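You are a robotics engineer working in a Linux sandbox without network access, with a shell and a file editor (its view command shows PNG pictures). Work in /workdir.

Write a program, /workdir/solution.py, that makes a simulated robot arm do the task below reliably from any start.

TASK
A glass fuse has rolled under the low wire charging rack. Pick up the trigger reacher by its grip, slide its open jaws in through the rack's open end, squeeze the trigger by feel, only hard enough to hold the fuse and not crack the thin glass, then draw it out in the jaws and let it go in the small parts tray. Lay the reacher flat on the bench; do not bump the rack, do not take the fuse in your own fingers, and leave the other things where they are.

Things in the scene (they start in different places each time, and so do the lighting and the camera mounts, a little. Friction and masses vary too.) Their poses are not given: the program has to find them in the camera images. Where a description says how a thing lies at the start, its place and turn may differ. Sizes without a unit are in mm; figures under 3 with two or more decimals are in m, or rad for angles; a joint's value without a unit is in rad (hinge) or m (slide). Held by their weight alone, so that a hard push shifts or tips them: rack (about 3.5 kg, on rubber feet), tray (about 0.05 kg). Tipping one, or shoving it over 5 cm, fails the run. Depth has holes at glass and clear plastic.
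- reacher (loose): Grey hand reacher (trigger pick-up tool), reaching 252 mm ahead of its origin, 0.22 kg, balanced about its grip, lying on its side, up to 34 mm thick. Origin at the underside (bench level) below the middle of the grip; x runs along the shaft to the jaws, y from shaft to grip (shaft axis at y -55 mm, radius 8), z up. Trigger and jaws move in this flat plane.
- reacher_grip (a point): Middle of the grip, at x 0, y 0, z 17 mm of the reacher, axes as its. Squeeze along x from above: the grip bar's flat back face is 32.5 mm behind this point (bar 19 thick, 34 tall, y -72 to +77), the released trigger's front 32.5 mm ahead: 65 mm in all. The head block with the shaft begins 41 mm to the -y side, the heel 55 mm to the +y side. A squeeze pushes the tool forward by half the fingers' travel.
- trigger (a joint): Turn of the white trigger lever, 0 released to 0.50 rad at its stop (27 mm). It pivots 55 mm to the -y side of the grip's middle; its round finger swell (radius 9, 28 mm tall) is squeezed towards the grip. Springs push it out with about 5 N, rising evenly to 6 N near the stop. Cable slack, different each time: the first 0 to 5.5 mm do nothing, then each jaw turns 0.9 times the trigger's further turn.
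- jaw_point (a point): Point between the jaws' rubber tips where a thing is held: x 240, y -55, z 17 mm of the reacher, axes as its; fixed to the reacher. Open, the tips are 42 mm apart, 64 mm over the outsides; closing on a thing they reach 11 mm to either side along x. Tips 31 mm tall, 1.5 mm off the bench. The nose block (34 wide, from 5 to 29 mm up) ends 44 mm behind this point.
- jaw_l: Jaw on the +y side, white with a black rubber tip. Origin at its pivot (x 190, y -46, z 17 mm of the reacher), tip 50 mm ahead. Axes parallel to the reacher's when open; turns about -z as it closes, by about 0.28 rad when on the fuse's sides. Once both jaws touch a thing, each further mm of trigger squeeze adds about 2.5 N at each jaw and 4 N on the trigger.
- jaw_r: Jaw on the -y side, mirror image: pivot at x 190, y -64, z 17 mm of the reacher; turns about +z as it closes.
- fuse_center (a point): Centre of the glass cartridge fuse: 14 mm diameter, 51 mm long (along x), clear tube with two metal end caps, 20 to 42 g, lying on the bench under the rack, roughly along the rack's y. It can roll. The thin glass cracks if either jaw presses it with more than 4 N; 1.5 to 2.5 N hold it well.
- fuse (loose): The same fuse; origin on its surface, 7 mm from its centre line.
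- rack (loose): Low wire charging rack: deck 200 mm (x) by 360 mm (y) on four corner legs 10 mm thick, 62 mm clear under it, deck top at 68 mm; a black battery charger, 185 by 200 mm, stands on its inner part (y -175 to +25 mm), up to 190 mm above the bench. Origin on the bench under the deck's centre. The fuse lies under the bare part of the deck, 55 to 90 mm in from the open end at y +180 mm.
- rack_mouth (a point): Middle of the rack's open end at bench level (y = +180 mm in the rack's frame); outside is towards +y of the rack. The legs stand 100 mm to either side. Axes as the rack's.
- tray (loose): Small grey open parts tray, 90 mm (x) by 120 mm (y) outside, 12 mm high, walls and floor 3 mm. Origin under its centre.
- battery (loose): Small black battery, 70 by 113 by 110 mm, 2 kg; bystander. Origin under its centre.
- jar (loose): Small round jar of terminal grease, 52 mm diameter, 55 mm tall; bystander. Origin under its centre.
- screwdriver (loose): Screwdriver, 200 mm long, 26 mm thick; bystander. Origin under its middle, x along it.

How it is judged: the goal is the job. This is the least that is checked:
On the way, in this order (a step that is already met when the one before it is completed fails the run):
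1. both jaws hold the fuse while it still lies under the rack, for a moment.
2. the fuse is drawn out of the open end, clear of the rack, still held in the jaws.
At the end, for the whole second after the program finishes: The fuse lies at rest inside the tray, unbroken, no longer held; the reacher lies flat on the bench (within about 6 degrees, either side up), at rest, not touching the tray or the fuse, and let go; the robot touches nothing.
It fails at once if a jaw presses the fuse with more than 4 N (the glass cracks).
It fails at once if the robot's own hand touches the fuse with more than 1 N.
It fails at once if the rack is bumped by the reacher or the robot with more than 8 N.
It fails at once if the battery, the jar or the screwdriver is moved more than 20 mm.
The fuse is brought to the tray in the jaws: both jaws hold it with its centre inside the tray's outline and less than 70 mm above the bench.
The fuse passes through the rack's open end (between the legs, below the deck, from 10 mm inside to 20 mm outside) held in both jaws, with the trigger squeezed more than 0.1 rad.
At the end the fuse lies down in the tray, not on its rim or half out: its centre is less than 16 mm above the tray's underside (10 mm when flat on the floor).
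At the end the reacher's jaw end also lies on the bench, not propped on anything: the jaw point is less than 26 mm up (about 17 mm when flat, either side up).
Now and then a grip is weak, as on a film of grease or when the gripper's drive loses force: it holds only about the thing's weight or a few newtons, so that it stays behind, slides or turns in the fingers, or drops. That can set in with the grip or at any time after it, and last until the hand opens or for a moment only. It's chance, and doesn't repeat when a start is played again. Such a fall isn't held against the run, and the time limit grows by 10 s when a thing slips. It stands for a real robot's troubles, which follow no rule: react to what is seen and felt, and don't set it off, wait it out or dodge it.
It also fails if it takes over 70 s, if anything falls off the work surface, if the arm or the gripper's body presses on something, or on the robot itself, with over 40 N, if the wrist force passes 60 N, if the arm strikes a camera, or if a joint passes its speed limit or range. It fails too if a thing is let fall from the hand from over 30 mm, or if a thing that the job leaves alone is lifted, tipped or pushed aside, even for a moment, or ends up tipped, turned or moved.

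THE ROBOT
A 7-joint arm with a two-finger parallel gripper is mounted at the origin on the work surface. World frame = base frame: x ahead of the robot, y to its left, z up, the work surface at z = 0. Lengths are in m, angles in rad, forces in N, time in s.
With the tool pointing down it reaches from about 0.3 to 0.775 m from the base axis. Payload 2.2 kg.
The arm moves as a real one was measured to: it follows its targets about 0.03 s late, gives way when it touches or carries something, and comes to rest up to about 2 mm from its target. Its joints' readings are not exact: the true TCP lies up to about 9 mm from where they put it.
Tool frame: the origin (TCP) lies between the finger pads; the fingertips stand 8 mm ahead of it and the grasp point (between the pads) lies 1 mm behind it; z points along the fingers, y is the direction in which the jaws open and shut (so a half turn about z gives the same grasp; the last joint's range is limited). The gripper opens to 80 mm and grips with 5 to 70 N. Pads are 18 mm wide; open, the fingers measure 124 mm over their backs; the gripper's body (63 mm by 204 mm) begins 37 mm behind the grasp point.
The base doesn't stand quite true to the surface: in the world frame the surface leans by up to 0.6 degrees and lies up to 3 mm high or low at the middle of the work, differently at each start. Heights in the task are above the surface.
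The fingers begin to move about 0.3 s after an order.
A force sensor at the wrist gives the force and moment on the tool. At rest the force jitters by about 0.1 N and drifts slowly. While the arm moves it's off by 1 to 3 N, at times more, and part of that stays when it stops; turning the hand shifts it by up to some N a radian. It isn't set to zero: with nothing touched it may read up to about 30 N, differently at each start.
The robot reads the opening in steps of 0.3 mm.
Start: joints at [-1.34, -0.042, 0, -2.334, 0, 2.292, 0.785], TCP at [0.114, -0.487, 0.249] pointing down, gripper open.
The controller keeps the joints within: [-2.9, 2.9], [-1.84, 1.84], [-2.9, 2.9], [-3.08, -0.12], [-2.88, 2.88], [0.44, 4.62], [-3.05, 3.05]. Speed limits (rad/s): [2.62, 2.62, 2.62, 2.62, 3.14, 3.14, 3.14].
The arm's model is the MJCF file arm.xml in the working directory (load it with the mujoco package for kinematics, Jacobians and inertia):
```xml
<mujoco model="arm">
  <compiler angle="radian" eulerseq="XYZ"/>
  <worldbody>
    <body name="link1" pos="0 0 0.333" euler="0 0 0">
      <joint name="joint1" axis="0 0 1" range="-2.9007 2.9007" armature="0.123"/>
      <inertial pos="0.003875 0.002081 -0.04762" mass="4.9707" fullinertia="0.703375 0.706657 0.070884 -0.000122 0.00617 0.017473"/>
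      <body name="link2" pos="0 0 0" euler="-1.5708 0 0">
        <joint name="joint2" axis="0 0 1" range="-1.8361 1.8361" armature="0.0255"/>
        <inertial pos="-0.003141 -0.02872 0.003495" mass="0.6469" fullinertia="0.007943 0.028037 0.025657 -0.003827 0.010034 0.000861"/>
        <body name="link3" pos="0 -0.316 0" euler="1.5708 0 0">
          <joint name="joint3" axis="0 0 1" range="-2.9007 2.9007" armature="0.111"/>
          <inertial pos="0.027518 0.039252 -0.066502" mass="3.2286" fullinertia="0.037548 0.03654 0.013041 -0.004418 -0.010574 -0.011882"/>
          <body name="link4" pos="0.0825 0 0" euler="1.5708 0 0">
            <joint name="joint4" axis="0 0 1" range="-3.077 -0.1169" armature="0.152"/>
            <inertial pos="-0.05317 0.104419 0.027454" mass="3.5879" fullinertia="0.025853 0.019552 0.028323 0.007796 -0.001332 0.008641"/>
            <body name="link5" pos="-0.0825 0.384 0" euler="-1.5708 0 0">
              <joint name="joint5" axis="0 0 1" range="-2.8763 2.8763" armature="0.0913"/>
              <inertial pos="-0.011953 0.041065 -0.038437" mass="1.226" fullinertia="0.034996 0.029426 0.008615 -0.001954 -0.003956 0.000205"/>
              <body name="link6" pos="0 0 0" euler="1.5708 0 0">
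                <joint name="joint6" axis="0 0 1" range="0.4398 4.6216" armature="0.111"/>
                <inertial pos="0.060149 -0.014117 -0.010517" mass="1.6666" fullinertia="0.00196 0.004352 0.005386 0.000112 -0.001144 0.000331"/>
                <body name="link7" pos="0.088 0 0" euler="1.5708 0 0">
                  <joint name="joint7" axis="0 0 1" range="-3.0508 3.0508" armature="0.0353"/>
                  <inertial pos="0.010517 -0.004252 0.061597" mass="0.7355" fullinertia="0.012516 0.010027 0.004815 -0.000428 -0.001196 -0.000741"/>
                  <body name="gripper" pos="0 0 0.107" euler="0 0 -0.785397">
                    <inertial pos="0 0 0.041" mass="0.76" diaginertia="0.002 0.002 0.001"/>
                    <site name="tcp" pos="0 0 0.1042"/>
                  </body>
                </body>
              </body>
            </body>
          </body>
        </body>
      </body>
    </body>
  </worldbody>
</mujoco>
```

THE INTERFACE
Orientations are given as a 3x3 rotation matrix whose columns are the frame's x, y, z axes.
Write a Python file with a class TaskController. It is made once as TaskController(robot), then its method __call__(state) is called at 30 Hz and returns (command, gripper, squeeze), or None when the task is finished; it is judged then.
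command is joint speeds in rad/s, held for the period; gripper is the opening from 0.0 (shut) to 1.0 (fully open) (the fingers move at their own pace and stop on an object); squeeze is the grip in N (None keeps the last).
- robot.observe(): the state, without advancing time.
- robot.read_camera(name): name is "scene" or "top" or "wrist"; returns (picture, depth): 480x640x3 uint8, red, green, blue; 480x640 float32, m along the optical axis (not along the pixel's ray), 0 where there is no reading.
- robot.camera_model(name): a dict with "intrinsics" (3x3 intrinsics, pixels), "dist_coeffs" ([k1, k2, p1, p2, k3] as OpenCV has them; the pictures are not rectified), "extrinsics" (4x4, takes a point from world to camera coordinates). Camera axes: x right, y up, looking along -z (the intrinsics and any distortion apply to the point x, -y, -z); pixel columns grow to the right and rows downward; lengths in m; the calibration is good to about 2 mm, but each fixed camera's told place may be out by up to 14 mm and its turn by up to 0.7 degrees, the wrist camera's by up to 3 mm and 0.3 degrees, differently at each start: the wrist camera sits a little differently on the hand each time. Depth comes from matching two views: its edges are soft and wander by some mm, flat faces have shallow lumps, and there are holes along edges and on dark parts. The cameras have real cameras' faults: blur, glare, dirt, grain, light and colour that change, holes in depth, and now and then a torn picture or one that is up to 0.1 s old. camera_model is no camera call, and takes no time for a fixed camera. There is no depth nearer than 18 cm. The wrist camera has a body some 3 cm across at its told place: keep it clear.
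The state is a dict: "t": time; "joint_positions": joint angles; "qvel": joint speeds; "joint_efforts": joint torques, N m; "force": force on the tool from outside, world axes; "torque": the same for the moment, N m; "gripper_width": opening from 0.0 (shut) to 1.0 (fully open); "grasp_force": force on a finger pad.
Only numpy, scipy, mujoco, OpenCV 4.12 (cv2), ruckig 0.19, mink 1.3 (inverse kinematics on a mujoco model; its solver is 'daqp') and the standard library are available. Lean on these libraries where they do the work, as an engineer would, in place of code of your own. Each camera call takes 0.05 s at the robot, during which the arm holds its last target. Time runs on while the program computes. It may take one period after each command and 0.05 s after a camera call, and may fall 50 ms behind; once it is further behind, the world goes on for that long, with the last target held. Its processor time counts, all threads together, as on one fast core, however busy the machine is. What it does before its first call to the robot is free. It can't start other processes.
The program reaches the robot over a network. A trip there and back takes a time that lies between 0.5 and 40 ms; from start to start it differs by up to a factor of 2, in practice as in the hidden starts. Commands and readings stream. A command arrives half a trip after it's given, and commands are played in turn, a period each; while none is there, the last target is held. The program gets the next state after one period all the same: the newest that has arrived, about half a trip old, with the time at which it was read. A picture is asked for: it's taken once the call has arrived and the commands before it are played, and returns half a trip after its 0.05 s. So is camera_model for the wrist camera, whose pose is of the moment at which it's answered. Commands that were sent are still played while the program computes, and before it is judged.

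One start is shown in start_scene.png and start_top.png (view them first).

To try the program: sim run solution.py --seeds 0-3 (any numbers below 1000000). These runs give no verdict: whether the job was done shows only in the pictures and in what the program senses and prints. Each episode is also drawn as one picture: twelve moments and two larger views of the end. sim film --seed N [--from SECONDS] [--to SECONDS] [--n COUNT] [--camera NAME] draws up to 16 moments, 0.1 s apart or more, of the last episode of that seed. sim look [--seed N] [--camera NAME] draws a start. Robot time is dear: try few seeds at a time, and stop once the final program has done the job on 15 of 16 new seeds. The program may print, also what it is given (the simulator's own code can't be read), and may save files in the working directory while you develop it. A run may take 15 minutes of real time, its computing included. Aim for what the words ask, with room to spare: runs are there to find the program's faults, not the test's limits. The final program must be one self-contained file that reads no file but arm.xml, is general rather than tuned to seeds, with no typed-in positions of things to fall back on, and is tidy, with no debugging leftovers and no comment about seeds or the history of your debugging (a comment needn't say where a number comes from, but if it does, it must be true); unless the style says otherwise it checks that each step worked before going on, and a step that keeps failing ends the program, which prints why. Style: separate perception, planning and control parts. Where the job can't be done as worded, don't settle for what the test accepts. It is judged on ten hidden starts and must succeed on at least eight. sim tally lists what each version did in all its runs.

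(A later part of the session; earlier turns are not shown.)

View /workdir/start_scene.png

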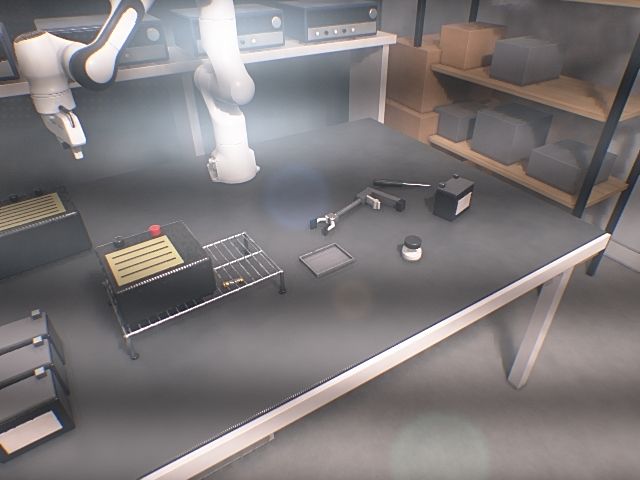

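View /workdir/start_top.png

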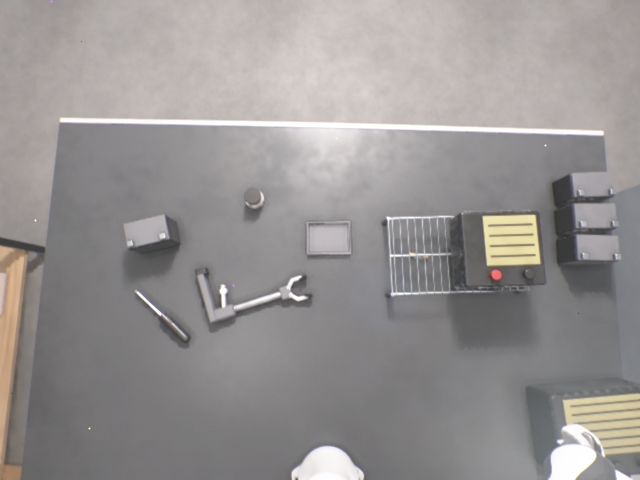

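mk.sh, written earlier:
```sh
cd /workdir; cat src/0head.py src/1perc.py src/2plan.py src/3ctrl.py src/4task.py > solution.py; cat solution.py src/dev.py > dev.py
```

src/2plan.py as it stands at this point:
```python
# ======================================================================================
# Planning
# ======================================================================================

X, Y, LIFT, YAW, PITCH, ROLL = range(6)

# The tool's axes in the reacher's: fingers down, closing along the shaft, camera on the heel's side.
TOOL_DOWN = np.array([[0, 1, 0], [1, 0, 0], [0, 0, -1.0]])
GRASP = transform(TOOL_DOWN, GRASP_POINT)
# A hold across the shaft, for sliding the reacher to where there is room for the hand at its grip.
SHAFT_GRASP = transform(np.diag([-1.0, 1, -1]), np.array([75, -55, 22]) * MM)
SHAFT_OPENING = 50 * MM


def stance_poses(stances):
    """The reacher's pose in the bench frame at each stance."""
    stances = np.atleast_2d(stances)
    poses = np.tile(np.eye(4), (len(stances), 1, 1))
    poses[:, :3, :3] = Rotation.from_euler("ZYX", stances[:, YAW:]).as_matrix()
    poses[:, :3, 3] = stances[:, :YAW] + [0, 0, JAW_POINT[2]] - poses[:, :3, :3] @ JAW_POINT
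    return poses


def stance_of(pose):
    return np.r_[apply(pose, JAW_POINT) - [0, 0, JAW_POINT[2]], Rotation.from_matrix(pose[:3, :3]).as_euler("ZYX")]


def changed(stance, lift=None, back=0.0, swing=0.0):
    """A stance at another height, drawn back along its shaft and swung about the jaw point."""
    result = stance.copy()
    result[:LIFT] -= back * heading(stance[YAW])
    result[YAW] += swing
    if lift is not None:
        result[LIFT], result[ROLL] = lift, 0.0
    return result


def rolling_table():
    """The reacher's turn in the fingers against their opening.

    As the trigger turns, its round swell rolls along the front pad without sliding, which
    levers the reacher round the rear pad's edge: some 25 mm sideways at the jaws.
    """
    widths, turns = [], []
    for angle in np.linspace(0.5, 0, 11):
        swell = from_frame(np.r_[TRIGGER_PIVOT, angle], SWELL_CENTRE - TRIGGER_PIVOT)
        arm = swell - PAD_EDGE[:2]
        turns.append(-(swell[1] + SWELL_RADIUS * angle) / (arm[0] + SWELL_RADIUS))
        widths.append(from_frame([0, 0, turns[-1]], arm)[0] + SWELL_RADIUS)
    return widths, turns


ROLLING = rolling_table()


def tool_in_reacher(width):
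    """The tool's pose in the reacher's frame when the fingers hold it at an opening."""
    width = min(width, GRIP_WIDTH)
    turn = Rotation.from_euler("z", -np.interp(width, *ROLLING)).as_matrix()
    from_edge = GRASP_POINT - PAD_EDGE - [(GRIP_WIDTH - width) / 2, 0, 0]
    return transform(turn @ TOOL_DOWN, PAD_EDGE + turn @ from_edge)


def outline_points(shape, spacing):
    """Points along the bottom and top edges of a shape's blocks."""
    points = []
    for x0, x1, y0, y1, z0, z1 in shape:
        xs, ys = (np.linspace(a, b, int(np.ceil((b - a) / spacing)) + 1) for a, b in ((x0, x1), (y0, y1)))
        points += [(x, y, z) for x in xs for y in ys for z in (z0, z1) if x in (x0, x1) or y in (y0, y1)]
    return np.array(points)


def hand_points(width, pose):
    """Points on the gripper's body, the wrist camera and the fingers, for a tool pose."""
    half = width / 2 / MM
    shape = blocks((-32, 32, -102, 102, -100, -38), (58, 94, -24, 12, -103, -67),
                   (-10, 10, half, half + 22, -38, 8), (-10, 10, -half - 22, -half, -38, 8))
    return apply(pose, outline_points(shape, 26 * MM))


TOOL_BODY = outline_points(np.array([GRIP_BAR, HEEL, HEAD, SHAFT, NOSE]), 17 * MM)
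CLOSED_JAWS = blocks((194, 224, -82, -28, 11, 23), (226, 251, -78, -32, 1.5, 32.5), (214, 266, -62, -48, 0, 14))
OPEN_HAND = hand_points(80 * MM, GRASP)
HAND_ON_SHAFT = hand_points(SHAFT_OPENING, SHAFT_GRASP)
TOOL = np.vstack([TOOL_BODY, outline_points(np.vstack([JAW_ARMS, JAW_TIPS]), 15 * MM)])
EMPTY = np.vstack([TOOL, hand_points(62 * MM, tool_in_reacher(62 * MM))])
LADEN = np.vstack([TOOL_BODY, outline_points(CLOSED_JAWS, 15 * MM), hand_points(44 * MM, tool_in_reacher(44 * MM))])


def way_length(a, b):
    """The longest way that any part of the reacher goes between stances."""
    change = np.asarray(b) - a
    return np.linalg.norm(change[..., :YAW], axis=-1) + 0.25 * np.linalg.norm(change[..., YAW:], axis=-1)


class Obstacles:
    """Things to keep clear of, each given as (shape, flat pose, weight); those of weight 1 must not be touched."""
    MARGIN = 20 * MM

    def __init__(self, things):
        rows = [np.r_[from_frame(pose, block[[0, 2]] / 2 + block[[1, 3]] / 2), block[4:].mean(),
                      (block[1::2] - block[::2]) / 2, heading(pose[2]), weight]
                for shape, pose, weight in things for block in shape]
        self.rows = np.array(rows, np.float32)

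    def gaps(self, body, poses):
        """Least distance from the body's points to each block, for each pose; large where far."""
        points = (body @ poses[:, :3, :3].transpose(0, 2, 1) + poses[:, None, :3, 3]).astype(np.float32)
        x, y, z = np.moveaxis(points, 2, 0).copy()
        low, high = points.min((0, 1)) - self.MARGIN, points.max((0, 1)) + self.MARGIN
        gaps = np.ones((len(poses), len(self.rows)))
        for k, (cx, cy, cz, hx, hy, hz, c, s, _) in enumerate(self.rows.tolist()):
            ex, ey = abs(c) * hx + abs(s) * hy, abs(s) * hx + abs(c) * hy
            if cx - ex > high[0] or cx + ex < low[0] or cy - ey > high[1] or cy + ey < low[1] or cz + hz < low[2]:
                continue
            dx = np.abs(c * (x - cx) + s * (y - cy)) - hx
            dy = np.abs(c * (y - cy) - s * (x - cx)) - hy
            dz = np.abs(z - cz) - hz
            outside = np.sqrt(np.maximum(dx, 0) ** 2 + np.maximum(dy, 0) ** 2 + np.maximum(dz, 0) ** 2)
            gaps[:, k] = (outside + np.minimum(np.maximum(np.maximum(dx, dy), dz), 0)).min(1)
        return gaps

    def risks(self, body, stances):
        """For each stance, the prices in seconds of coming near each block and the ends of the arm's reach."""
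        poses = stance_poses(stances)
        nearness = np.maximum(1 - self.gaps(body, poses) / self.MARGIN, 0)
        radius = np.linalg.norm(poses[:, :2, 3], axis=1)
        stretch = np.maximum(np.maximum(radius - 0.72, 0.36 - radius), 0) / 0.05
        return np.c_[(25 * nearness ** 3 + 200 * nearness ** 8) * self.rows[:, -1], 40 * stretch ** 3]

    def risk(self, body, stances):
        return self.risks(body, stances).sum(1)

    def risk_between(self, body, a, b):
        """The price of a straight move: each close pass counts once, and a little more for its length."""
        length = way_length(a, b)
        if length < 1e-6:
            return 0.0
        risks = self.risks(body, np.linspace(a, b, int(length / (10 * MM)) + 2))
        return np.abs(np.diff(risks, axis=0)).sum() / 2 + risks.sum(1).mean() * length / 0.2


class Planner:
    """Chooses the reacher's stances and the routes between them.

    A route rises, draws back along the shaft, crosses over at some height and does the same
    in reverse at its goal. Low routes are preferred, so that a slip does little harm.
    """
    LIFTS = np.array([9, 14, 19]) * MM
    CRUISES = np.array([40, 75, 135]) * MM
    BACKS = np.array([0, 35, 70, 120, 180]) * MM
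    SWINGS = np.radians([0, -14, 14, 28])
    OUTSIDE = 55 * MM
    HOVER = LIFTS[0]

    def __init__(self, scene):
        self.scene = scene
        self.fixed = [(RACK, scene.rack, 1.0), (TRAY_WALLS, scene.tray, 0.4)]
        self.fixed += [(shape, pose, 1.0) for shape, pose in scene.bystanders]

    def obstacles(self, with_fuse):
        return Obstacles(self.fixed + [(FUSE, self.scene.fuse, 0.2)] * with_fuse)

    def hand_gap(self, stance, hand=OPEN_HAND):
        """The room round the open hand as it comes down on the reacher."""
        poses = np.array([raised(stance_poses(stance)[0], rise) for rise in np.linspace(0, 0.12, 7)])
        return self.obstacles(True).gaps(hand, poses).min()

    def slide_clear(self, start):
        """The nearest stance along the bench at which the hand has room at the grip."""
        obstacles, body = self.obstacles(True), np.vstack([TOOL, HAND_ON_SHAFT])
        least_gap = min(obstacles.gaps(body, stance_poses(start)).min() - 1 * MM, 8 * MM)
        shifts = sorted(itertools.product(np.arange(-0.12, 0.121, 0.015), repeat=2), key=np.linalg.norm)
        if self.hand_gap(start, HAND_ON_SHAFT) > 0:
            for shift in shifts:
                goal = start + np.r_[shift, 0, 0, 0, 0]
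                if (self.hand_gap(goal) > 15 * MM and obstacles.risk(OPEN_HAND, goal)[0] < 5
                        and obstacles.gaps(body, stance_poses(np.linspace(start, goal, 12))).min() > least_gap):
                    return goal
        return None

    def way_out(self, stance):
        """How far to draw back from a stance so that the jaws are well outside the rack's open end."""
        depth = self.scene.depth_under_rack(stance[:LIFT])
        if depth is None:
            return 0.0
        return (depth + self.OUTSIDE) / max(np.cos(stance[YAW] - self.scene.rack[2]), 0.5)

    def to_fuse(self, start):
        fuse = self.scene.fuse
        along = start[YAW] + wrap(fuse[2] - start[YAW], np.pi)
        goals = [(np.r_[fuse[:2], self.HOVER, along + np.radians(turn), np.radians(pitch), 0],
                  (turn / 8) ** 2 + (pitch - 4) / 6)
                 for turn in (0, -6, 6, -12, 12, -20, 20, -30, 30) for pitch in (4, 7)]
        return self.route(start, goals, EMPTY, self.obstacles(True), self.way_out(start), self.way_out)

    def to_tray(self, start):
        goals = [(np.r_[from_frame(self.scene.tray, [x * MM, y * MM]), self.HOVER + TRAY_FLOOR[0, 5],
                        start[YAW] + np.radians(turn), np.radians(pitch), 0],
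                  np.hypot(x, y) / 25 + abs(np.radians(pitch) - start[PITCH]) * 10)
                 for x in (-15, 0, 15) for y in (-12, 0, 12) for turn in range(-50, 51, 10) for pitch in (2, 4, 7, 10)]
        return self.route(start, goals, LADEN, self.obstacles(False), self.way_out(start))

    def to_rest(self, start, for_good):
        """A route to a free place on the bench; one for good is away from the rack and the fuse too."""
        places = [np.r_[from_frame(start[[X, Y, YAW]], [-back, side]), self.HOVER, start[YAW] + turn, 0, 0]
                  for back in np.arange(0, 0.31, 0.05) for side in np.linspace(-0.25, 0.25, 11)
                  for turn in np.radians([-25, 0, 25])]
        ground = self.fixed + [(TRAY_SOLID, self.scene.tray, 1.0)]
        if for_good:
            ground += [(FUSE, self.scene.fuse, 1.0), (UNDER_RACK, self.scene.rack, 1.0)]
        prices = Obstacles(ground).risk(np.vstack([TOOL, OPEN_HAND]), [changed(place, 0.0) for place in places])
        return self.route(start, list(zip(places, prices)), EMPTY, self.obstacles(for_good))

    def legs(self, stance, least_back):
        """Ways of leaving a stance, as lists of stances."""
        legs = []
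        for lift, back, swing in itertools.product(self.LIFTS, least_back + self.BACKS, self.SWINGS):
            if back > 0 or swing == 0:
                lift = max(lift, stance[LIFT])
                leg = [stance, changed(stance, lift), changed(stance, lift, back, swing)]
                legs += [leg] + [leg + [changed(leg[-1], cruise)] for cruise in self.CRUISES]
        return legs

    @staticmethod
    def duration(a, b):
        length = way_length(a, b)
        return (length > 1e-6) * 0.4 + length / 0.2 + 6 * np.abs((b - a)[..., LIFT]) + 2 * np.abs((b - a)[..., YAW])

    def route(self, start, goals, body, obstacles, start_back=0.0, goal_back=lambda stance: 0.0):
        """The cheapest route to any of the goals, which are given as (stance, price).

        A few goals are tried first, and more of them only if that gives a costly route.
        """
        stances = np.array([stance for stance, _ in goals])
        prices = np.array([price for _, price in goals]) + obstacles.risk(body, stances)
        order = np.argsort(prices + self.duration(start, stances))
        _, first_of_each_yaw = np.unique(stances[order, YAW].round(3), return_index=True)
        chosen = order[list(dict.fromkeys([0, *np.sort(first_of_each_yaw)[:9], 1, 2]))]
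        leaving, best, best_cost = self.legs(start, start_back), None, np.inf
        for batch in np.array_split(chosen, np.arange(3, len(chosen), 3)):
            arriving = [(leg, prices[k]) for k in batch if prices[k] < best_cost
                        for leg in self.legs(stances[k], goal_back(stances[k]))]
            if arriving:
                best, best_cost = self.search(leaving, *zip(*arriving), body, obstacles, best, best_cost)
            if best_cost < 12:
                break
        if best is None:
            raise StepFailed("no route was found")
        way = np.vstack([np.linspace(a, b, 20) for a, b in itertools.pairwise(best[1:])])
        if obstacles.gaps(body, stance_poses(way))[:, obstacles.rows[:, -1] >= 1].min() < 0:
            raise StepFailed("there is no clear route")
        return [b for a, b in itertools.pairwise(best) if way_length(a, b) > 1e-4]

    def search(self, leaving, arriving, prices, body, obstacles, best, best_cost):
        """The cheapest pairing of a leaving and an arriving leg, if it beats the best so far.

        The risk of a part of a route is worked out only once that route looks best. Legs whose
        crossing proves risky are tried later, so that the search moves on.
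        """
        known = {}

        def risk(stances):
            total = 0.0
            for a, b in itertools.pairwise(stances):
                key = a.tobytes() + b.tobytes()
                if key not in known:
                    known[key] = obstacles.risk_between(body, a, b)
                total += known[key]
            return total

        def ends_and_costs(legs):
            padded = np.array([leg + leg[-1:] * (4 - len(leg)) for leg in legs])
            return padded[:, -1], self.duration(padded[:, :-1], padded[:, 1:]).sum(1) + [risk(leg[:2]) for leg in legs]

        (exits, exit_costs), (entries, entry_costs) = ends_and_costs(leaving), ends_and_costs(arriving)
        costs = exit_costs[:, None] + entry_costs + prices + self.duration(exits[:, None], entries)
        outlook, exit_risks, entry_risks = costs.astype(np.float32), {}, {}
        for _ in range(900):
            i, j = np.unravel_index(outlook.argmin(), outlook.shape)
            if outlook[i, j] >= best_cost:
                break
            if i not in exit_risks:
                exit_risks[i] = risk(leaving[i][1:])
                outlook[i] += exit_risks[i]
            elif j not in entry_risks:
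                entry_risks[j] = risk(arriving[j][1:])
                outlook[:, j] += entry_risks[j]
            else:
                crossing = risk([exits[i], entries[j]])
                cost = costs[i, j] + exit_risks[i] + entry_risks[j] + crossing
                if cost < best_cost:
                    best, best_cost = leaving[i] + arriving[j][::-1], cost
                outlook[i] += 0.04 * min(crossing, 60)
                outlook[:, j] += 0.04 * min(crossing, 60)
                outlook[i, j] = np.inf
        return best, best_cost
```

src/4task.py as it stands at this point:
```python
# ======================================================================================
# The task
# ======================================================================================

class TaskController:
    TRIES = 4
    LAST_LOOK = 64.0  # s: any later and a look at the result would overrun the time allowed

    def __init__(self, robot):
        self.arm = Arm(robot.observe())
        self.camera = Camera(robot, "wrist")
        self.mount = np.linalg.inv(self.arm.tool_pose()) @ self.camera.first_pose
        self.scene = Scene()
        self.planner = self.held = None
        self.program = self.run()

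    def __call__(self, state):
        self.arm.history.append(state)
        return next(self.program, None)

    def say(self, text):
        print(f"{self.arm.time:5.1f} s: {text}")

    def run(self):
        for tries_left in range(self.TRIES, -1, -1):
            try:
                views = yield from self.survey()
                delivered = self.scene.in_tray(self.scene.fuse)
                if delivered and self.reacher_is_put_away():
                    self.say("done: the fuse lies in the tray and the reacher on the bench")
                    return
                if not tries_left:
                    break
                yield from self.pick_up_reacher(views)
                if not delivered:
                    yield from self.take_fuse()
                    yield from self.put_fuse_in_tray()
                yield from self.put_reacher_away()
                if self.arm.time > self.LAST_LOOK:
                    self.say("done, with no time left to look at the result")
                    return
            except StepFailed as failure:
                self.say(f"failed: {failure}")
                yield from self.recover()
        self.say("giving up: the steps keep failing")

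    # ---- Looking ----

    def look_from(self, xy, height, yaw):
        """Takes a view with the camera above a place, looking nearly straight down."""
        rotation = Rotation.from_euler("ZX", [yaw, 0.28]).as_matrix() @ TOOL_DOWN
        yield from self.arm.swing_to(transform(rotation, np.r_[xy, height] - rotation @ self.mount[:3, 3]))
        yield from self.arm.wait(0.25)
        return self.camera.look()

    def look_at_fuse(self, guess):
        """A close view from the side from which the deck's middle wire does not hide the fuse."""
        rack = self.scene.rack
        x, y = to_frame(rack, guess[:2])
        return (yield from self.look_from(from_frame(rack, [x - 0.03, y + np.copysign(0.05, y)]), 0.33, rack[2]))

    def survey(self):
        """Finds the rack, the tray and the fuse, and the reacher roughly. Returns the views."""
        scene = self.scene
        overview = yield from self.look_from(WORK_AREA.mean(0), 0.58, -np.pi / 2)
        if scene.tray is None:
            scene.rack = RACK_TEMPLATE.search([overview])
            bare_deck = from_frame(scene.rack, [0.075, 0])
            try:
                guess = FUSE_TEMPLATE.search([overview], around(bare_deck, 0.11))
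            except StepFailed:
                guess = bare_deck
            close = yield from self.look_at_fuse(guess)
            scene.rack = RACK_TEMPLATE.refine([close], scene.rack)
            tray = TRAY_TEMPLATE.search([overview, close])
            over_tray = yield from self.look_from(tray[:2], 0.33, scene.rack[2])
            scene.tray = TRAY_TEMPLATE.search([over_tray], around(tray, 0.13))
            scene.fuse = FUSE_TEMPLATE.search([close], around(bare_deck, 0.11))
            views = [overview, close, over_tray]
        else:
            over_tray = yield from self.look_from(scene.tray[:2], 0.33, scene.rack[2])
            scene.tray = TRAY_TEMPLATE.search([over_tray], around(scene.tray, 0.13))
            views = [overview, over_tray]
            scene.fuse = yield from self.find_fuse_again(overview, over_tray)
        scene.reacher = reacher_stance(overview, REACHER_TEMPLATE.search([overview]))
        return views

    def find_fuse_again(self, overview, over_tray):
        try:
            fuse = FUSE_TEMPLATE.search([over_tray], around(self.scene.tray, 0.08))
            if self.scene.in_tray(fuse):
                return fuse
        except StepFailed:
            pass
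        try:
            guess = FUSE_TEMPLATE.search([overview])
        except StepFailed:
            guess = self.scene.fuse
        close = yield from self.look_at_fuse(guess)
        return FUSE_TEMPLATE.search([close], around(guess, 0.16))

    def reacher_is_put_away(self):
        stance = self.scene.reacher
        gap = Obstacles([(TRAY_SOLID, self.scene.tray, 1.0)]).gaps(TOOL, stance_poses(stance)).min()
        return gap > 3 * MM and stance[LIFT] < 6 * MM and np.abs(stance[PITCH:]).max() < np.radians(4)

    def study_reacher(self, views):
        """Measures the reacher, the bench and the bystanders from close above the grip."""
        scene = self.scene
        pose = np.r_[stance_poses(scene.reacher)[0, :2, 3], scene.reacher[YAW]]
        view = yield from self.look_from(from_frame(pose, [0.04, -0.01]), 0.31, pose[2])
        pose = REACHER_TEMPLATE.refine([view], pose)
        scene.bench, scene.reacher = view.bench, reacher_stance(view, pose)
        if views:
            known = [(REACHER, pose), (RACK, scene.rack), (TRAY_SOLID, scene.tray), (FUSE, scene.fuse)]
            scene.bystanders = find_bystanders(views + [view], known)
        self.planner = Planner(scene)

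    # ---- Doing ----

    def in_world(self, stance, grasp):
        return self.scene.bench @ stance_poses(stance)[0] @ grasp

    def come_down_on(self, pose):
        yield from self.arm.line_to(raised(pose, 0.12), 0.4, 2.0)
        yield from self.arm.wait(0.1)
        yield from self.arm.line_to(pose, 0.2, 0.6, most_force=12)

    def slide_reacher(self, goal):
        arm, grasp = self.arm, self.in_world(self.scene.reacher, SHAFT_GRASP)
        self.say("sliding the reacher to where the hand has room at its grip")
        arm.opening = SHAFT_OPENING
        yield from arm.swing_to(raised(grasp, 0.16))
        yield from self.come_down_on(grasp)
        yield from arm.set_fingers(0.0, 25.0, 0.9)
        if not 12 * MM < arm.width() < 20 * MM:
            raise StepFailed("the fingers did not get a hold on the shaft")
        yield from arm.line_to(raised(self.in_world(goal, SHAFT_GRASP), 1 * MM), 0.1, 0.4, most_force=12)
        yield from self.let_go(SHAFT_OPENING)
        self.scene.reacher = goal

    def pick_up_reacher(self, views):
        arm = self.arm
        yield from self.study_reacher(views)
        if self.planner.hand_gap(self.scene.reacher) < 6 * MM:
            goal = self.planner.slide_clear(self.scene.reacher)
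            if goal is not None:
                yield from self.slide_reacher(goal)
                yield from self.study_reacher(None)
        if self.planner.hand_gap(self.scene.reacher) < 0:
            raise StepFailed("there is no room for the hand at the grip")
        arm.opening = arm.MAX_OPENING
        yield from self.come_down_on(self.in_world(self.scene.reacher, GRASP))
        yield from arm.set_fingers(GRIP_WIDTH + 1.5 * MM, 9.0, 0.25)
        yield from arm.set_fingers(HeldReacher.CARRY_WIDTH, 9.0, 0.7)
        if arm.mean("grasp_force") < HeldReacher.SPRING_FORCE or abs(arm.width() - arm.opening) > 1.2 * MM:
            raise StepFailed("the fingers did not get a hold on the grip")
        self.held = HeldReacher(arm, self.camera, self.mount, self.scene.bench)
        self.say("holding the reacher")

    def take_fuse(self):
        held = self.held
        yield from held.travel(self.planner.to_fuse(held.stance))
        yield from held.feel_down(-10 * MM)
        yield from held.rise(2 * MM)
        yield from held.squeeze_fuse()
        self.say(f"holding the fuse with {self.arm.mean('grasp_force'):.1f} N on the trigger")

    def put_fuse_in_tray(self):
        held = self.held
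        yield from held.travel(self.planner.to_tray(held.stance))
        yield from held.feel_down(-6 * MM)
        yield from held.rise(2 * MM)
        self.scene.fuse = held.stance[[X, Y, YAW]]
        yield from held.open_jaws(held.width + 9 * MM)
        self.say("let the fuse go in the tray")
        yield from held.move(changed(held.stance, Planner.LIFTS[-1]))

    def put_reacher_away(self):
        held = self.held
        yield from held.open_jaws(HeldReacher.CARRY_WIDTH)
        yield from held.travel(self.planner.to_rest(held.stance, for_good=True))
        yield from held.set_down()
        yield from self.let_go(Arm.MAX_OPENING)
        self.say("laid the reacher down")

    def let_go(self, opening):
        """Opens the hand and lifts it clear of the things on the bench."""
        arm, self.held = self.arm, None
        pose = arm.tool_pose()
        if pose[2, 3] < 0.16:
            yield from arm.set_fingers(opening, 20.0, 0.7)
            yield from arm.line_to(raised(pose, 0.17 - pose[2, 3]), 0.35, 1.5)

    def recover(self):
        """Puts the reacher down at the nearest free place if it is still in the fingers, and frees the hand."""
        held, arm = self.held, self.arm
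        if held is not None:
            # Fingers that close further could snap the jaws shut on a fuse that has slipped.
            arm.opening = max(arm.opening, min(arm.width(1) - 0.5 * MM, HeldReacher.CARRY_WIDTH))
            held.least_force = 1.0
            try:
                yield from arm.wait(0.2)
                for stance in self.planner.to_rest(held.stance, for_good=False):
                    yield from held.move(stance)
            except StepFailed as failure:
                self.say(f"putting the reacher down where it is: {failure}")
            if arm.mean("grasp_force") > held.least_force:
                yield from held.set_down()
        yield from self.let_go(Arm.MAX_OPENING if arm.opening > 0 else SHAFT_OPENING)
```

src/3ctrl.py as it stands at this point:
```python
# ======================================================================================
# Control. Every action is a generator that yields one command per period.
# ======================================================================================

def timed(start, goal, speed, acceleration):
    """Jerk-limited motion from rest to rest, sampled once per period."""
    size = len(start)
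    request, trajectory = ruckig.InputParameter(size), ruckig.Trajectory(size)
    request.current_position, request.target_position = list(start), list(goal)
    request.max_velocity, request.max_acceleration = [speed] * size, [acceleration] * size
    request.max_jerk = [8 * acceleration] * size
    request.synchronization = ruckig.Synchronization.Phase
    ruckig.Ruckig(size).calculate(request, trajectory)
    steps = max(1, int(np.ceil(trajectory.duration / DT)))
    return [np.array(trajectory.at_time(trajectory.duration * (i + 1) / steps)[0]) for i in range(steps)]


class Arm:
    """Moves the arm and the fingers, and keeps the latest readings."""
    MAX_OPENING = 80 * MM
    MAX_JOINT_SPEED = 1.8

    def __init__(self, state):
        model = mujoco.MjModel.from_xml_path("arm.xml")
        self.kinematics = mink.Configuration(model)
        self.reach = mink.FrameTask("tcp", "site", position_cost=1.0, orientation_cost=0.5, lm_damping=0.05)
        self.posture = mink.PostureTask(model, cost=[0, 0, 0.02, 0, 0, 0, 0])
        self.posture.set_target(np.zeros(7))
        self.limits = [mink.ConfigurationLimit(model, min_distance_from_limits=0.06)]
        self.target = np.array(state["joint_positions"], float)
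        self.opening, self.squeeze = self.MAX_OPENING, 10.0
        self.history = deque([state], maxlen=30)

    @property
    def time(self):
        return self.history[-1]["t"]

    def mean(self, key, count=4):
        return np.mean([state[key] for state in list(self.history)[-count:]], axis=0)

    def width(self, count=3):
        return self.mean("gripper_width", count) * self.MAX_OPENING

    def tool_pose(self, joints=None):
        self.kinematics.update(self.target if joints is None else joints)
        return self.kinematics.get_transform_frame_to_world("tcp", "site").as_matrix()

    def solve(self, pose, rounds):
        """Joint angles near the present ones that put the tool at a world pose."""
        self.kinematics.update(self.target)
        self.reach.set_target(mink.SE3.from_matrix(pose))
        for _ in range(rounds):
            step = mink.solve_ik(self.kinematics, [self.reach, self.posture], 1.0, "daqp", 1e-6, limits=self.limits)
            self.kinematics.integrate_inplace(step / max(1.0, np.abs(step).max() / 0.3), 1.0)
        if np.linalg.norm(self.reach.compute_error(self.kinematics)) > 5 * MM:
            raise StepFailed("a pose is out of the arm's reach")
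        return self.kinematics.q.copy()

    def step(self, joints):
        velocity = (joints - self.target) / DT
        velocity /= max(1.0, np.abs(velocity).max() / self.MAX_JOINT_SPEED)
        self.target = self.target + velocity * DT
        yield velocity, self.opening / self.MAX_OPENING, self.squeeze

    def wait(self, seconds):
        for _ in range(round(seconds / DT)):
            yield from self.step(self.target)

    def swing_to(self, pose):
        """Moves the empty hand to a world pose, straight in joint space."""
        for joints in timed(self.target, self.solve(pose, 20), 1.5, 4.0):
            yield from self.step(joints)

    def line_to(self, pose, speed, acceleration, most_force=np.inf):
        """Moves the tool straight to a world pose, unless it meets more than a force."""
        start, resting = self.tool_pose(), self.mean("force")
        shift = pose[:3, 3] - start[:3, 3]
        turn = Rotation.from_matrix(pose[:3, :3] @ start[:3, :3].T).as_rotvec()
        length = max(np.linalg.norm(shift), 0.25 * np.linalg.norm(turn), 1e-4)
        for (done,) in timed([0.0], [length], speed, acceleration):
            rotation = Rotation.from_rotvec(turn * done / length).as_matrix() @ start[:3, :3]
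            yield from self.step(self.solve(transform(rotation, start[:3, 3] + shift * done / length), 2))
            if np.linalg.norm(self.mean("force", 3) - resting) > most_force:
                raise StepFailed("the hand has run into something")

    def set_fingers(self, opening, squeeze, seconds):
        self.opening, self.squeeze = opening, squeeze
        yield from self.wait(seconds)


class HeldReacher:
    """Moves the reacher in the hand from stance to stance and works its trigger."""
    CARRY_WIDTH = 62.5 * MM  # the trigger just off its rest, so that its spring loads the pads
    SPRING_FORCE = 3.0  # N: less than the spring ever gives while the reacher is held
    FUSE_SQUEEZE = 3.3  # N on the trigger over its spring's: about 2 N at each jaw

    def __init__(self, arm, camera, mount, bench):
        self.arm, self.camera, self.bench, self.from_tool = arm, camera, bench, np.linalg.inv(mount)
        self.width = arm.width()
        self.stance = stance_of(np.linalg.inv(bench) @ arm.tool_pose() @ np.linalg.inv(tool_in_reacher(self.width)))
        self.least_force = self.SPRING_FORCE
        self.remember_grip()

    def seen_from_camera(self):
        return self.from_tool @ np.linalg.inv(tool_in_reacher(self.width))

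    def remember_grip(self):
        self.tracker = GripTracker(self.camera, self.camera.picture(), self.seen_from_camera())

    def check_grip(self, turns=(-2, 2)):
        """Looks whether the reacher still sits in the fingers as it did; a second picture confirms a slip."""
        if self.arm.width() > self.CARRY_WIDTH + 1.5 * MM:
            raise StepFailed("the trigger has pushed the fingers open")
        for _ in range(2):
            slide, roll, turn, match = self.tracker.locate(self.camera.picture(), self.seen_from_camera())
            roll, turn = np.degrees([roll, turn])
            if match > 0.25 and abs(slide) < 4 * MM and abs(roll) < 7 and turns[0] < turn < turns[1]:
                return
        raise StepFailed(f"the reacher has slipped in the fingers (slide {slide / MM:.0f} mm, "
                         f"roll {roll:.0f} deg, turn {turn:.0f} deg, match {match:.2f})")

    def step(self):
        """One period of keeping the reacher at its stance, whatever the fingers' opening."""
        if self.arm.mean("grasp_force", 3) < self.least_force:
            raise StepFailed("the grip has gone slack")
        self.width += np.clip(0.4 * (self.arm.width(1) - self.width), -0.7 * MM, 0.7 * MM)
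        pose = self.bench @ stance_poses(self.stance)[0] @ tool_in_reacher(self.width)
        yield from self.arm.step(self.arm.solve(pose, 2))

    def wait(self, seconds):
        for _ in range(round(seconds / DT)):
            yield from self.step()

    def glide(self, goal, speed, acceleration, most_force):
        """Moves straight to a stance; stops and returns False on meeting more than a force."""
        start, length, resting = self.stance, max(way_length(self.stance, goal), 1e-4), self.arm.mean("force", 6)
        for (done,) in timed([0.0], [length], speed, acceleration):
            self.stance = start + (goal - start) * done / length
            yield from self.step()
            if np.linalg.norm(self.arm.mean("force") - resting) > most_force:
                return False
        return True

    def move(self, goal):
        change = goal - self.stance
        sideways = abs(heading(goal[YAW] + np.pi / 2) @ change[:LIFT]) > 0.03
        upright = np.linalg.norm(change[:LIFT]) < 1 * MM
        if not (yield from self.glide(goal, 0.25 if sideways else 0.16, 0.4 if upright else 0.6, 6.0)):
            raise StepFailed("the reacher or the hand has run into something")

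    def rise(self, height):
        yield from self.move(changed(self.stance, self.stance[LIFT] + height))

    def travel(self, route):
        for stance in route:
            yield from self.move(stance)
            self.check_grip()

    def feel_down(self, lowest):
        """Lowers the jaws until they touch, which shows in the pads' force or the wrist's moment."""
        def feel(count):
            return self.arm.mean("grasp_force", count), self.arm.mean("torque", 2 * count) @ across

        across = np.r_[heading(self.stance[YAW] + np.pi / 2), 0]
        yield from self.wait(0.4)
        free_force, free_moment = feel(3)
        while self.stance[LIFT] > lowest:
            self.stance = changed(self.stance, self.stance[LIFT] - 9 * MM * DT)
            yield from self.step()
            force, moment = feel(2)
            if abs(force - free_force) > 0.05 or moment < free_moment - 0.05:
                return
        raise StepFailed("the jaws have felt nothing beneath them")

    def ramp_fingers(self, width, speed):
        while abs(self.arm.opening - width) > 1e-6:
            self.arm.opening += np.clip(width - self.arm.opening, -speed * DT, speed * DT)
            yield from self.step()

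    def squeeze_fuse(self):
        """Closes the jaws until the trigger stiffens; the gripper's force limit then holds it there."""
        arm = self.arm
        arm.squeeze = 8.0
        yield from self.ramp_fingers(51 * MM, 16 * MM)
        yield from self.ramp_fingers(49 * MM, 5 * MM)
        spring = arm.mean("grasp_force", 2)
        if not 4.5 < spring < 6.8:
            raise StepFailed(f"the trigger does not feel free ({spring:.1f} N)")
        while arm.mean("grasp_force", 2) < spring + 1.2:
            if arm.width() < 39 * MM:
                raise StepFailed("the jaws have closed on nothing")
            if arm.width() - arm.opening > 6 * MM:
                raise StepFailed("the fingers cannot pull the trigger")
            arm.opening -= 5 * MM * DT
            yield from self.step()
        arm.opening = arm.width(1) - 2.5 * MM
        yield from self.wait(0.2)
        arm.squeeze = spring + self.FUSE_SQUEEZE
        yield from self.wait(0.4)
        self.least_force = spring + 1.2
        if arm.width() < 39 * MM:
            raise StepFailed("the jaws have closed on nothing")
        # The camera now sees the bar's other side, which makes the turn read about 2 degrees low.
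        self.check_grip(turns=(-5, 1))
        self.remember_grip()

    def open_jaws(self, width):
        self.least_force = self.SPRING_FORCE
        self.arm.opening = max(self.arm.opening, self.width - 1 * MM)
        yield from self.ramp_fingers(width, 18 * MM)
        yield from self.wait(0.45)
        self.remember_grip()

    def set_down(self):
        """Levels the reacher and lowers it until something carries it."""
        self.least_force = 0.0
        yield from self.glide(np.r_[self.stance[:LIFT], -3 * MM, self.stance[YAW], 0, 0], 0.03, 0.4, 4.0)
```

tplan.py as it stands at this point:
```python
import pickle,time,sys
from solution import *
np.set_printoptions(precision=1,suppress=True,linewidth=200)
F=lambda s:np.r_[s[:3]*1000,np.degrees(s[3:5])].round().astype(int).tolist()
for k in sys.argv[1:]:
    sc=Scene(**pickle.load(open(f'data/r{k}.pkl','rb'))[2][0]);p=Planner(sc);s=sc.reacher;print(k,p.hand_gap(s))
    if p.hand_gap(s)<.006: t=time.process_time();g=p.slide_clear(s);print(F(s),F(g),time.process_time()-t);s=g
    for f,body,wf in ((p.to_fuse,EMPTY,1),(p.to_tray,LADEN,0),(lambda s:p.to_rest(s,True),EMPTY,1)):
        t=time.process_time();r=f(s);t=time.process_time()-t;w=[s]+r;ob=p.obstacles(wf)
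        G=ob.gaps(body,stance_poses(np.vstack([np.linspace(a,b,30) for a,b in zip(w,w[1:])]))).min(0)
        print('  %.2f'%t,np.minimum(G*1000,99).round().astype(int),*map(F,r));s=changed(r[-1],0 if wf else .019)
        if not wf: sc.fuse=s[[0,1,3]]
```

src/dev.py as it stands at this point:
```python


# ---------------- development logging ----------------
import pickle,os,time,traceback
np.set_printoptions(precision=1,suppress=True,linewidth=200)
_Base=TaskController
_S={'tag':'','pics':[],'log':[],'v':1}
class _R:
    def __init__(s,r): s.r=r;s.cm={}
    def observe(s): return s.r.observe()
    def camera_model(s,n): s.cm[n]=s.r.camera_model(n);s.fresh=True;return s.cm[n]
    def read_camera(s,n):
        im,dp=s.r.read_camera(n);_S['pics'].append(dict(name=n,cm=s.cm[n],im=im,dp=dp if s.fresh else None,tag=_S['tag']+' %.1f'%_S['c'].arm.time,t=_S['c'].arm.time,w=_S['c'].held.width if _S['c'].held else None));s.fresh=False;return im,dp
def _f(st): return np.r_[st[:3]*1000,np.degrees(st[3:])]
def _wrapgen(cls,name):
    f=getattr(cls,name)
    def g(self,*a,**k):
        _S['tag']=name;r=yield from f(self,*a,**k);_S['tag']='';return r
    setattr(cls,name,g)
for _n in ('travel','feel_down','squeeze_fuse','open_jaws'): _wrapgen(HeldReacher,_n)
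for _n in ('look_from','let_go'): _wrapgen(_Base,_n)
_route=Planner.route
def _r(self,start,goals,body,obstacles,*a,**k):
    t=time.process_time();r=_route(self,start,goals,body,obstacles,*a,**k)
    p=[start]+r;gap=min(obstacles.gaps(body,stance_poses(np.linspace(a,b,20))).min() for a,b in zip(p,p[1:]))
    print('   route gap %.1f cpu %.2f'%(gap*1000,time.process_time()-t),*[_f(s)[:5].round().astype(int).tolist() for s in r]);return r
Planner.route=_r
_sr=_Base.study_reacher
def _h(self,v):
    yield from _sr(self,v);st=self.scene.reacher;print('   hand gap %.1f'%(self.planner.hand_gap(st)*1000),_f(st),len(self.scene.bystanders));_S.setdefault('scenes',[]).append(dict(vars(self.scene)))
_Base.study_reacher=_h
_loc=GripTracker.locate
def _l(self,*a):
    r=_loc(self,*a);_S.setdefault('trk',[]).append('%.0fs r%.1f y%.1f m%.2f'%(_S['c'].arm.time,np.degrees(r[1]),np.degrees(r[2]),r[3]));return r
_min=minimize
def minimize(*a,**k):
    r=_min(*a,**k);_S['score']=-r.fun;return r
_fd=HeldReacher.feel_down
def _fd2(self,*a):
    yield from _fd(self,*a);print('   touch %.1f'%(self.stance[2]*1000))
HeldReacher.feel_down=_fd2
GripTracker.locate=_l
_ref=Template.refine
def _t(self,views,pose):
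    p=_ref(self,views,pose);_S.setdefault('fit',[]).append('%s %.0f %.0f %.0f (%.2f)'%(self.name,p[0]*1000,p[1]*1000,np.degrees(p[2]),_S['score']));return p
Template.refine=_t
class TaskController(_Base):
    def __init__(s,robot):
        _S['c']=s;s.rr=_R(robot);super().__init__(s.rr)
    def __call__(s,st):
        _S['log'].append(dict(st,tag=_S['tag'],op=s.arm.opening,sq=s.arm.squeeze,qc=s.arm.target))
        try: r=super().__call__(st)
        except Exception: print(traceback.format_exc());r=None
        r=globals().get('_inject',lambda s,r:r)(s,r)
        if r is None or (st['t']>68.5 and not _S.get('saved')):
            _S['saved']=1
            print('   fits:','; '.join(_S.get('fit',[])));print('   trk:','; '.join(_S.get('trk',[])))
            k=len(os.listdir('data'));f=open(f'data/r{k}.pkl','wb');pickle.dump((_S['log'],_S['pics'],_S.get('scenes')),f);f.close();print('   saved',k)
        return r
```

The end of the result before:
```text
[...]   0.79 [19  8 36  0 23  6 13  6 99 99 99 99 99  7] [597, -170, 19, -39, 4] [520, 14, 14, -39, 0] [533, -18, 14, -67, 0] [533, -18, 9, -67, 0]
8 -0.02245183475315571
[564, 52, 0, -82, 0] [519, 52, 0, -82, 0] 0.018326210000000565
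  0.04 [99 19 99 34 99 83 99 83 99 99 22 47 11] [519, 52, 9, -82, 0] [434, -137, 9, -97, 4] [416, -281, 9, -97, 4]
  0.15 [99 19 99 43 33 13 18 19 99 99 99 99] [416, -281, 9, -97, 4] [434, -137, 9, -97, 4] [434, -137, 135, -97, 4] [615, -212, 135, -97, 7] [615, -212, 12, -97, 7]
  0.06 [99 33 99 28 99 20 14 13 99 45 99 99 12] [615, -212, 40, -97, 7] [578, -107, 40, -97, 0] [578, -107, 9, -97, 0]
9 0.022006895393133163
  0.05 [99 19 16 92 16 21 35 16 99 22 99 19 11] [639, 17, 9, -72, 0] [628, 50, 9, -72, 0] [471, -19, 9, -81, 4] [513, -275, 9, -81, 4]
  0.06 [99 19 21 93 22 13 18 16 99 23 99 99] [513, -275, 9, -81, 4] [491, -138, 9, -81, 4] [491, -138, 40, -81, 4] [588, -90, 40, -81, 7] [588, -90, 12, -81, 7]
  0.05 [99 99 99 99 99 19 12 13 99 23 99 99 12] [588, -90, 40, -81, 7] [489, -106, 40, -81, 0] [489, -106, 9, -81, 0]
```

```bash
cd /workdir; python - <<'E'
def sub(s,a,b):
    assert s.count(a)==1,(a,s.count(a));return s.replace(a,b)
s=open('src/2plan.py').read()
s=sub(s,"length / 0.2\n\n","length / 0.4\n\n")
s=sub(s,"+ 6 * np.abs((b - a)[..., LIFT])","+ 20 * np.abs((b - a)[..., LIFT])")
s=sub(s,"def route(self, start, goals, body, obstacles, start_back=0.0, goal_back=lambda stance: 0.0):","def route(self, leaving, goals, body, obstacles, goal_back=lambda stance: 0.0):")
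s=sub(s,'"""The cheapest route to any of the goals','"""The cheapest route by one of the leaving legs to any of the goals')
s=sub(s,"self.duration(start, stances))","self.duration(leaving[0][0], stances))")
s=sub(s,"leaving, best, best_cost = self.legs(start, start_back), None, np.inf","best, best_cost = None, np.inf")
s=sub(s,"self.route(start, goals, EMPTY, self.obstacles(True), self.way_out(start), self.way_out)","self.route(self.legs(start, self.way_out(start)), goals, EMPTY, self.obstacles(True), self.way_out)")
s=sub(s,"self.route(start, goals, LADEN, self.obstacles(False), self.way_out(start))","self.route(self.legs(start, self.way_out(start)), goals, LADEN, self.obstacles(False))")
s=sub(s,"        return self.route(start, list(zip(places, prices)), EMPTY, self.obstacles(for_good))","""        way_back = [start] + [changed(stance, max(stance[LIFT], start[LIFT])) for stance in came_by[:0:-1]]
        leaving = self.legs(start, 0.0) + [way_back[:count] for count in range(2, len(way_back) + 1)]
        return self.route(leaving, list(zip(places, prices)), EMPTY, self.obstacles(for_good))""")
s=sub(s,"def to_rest(self, start, for_good):","def to_rest(self, start, came_by, for_good):")
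s=sub(s,'''"""A route to a free place on the bench; one for good is away from the rack and the fuse too."""''','''"""A route to a free place on the bench, which may retrace the one the reacher came by.

        A place for good is away from the rack and the fuse too.
        """''')
s=sub(s,"            padded = np.array([leg + leg[-1:] * (4 - len(leg)) for leg in legs])","            longest = max(map(len, legs))\n            padded = np.array([leg + leg[-1:] * (longest - len(leg)) for leg in legs])")
s=sub(s,"if best_cost < 12:","if best_cost < 14:")
open('src/2plan.py','w').write(s)
s=open('src/4task.py').read()
s=sub(s,"to_rest(held.stance, for_good=True)","to_rest(held.stance, held.came_by, for_good=True)")
s=sub(s,"to_rest(held.stance, for_good=False)","to_rest(held.stance, held.came_by, for_good=False)")
open('src/4task.py','w').write(s)
s=open('src/3ctrl.py').read()
s=sub(s,"        self.least_force = self.SPRING_FORCE\n        self.remember_grip()","        self.least_force = self.SPRING_FORCE\n        self.came_by = []\n        self.remember_grip()")
s=sub(s,"""        for stance in route:
            yield from self.move(stance)
""","""        self.came_by = [self.stance]
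        for stance in route:
            yield from self.move(stance)
            self.came_by.append(stance)
""")
open('src/3ctrl.py','w').write(s)
for f in ('trand.py','tplan.py'):
    s=open(f).read().replace("p.to_rest(s,True)","p.to_rest(s,w,True)");open(f,'w').write(s)
s=open('src/dev.py').read().replace("p=[start]+r","p=[start[0][0]]+r");open('src/dev.py','w').write(s)
E
sh mk.sh; OMP_NUM_THREADS=1 python trand.py;  OMP_NUM_THREADS=1 python tplan.py 5 6 7 8 9
```

```text
FAIL 126 tray in rack [-69. 286.] 
     fuse[[310, 109, 14, -113, 0], [324, 141, 14, -99, 0], [424, 10, 9, -84, 4], [368, -128, 9, -112, 4]]
     tray[[368, -128, 9, -112, 4], [437, 42, 9, -84, 4], [437, 42, 40, -84, 4], [694, 2, 40, -62, 7], [694, 2, 12, -62, 7]]restthere is no clear route
FAIL 160 tray in rack [ 92. 123.] 
     fuse[[417, 4, 9, -110, 0], [537, -31, 9, -70, 4], [515, -198, 9, -98, 4]]
     tray[[515, -198, 14, -98, 4], [532, -66, 14, -70, 4], [610, -203, 19, -44, 4], [629, -233, 19, -58, 4], [629, -233, 12, -58, 4]]restthere is no clear route
FAIL 168 tray in rack [149. 137.] fusethere is no clear route
FAIL 176 tray in rack [-148.  240.] no room
FAIL 236 tray in rack [-46. 199.] 
     fuse[[509, 43, 9, -82, 0], [400, 0, 9, -83, 4], [417, -128, 9, -83, 4]]
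     tray[[417, -128, 9, -83, 4], [395, 34, 9, -83, 4], [395, 34, 40, -83, 4], [654, -44, 40, -83, 7], [654, -44, 12, -83, 7]]restthere is no clear route
FAIL 262 tray in rack [155. 142.] 
     fuse[[560, 36, 9, -87, 0], [555, 15, 9, -61, 4], [585, -99, 9, -75, 4]]
     tray[[585, -99, 9, -75, 4], [555, 15, 9, -75, 4], [555, 15, 135, -75, 4], [701, -193, 135, -85, 7], [701, -193, 12, -85, 7]]restthere is no clear route
FAIL 275 tray in rack [92. 91.] no room
FAIL 276 tray in rack [-55. 232.] no room
[[   4.8    2.     3.3    4.8    3.5    2.5   -3.6    7.8   14.2    0.2    0.    10.8]
 [   8.7    7.4    7.8    6.9    4.    12.1    8.7    7.9   16.3    0.2    0.    11.5]
 [  13.7   11.3   12.1    8.7    5.2   16.4   16.8   18.5   19.8    0.2    0.    12.5]
 [  18.7   56.2   23.    18.7   12.8   28.6  116.8   27.8   34.6    0.3    0.    14.9]
 [  19.4 1000.  1000.    19.6   14.8   56.1 1000.    63.6   61.6    1.7    1.    20.8]
 [  19.4 1000.  1000.    19.6   18.5 1000.  1000.  1000.  1000.     3.3    1.    28.3]] 0.2465753424657534
[  19.4 1000.    14.5    6.     6.8   14.5   -3.6   63.4   19.7    2.7    1.    24.5] 161 tray in rack [169. 126.] 
     fuse[
[   8.7    2.    20.     8.7    5.2   18.9 1000.  1000.  1000.     2.3    0.    15. ] 221 tray in rack [101.  67.] 
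     fuse[
[  14.8    2.4 1000.     8.7    5.2 1000.     8.7    7.9 1000.     2.9    0.    13.3] 290 tray in rack [76. 57.] 
     fuse[[4
5 0.02755974978208542
  0.04 [99 19 99 52 90 59 99 59 99 99 27 34 11] [480, 121, 9, -80, 0] [455, -59, 9, -90, 4] [455, -174, 9, -90, 4]
  0.09 [99 20 99 37 33 15 18 15 99 27 99 99] [455, -174, 9, -90, 4] [455, -59, 9, -90, 4] [455, -59, 40, -90, 4] [626, -48, 40, -70, 10] [626, -48, 12, -70, 10]
  0.06 [99 99 99 99 99 21 13 13 99 27 99 99 12] [626, -48, 40, -70, 10] [515, -36, 40, -70, 0] [515, -36, 9, -70, 0]
6 0.021666033193469048
  0.05 [99 19 24 30 99 62 99 62 99 21 48 99 11] [446, -134, 9, -101, 0] [476, 16, 9, -115, 0] [537, 49, 9, -112, 4] [516, -108, 9, -98, 4]
  0.13 [99 19 99 19 32 13 17 14 99 21 33 99] [516, -108, 9, -98, 4] [537, 49, 9, -112, 4] [537, 49, 40, -112, 4] [701, -31, 40, -68, 7] [701, -31, 12, -68, 7]
  0.10 [99 39 99 32 99 19 12 13 99 39 24 99 12] [701, -31, 75, -68, 7] [617, 42, 40, -43, 0] [617, 42, 9, -43, 0]
7 -0.01972552388906479
[485, 83, 0, -110, 0] [485, 38, 0, -110, 0] 0.02103149999999987
  0.10 [99 19 54 62 99 24 99 19 99  9 99 99 99 11] [485, 38, 9, -110, 0] [487, -30, 9, -77, 4] [514, -153, 9, -77, 4]
  1.92 [27  9 55 13 99  4 17  6 99 99 99 13 99] [514, -153, 14, -77, 4] [460, 87, 14, -49, 4] [591, -158, 19, -43, 4] [610, -188, 19, -57, 4] [610, -188, 12, -57, 4]
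  0.47 [25  9 80 11 99  8 14  8 99 99 99 99 99 12] [502, -19, 19, -57, 0] [502, -19, 9, -57, 0]
8 -0.02245183475315571
[564, 52, 0, -82, 0] [519, 52, 0, -82, 0] 0.017021450000000105
  0.04 [99 19 99 34 99 83 99 83 99 99 22 47 11] [519, 52, 9, -82, 0] [434, -137, 9, -97, 4] [416, -281, 9, -97, 4]
  0.18 [99 19 99 15 33 13 18 18 99 99 99 99] [416, -281, 9, -97, 4] [449, -18, 9, -97, 4] [449, -18, 40, -97, 4] [615, -212, 40, -87, 7] [615, -212, 19, -87, 7] [615, -212, 12, -87, 7]
  0.06 [99 99 99 99 99 19 13 14 99 55 99 99 12] [615, -212, 40, -87, 7] [610, -112, 40, -87, 0] [610, -112, 9, -87, 0]
9 0.022006895393133163
  0.05 [99 19 16 92 16 21 35 16 99 22 99 19 11] [639, 17, 9, -72, 0] [628, 50, 9, -72, 0] [471, -19, 9, -81, 4] [513, -275, 9, -81, 4]
  0.07 [99 19 21 93 22 13 18 16 99 23 99 99] [513, -275, 9, -81, 4] [491, -138, 9, -81, 4] [491, -138, 40, -81, 4] [588, -90, 40, -81, 7] [588, -90, 12, -81, 7]
  0.06 [99 99 99 99 99 19 12 13 99 23 99 99 12] [588, -90, 40, -81, 7] [489, -106, 40, -81, 0] [489, -106, 9, -81, 0]
```

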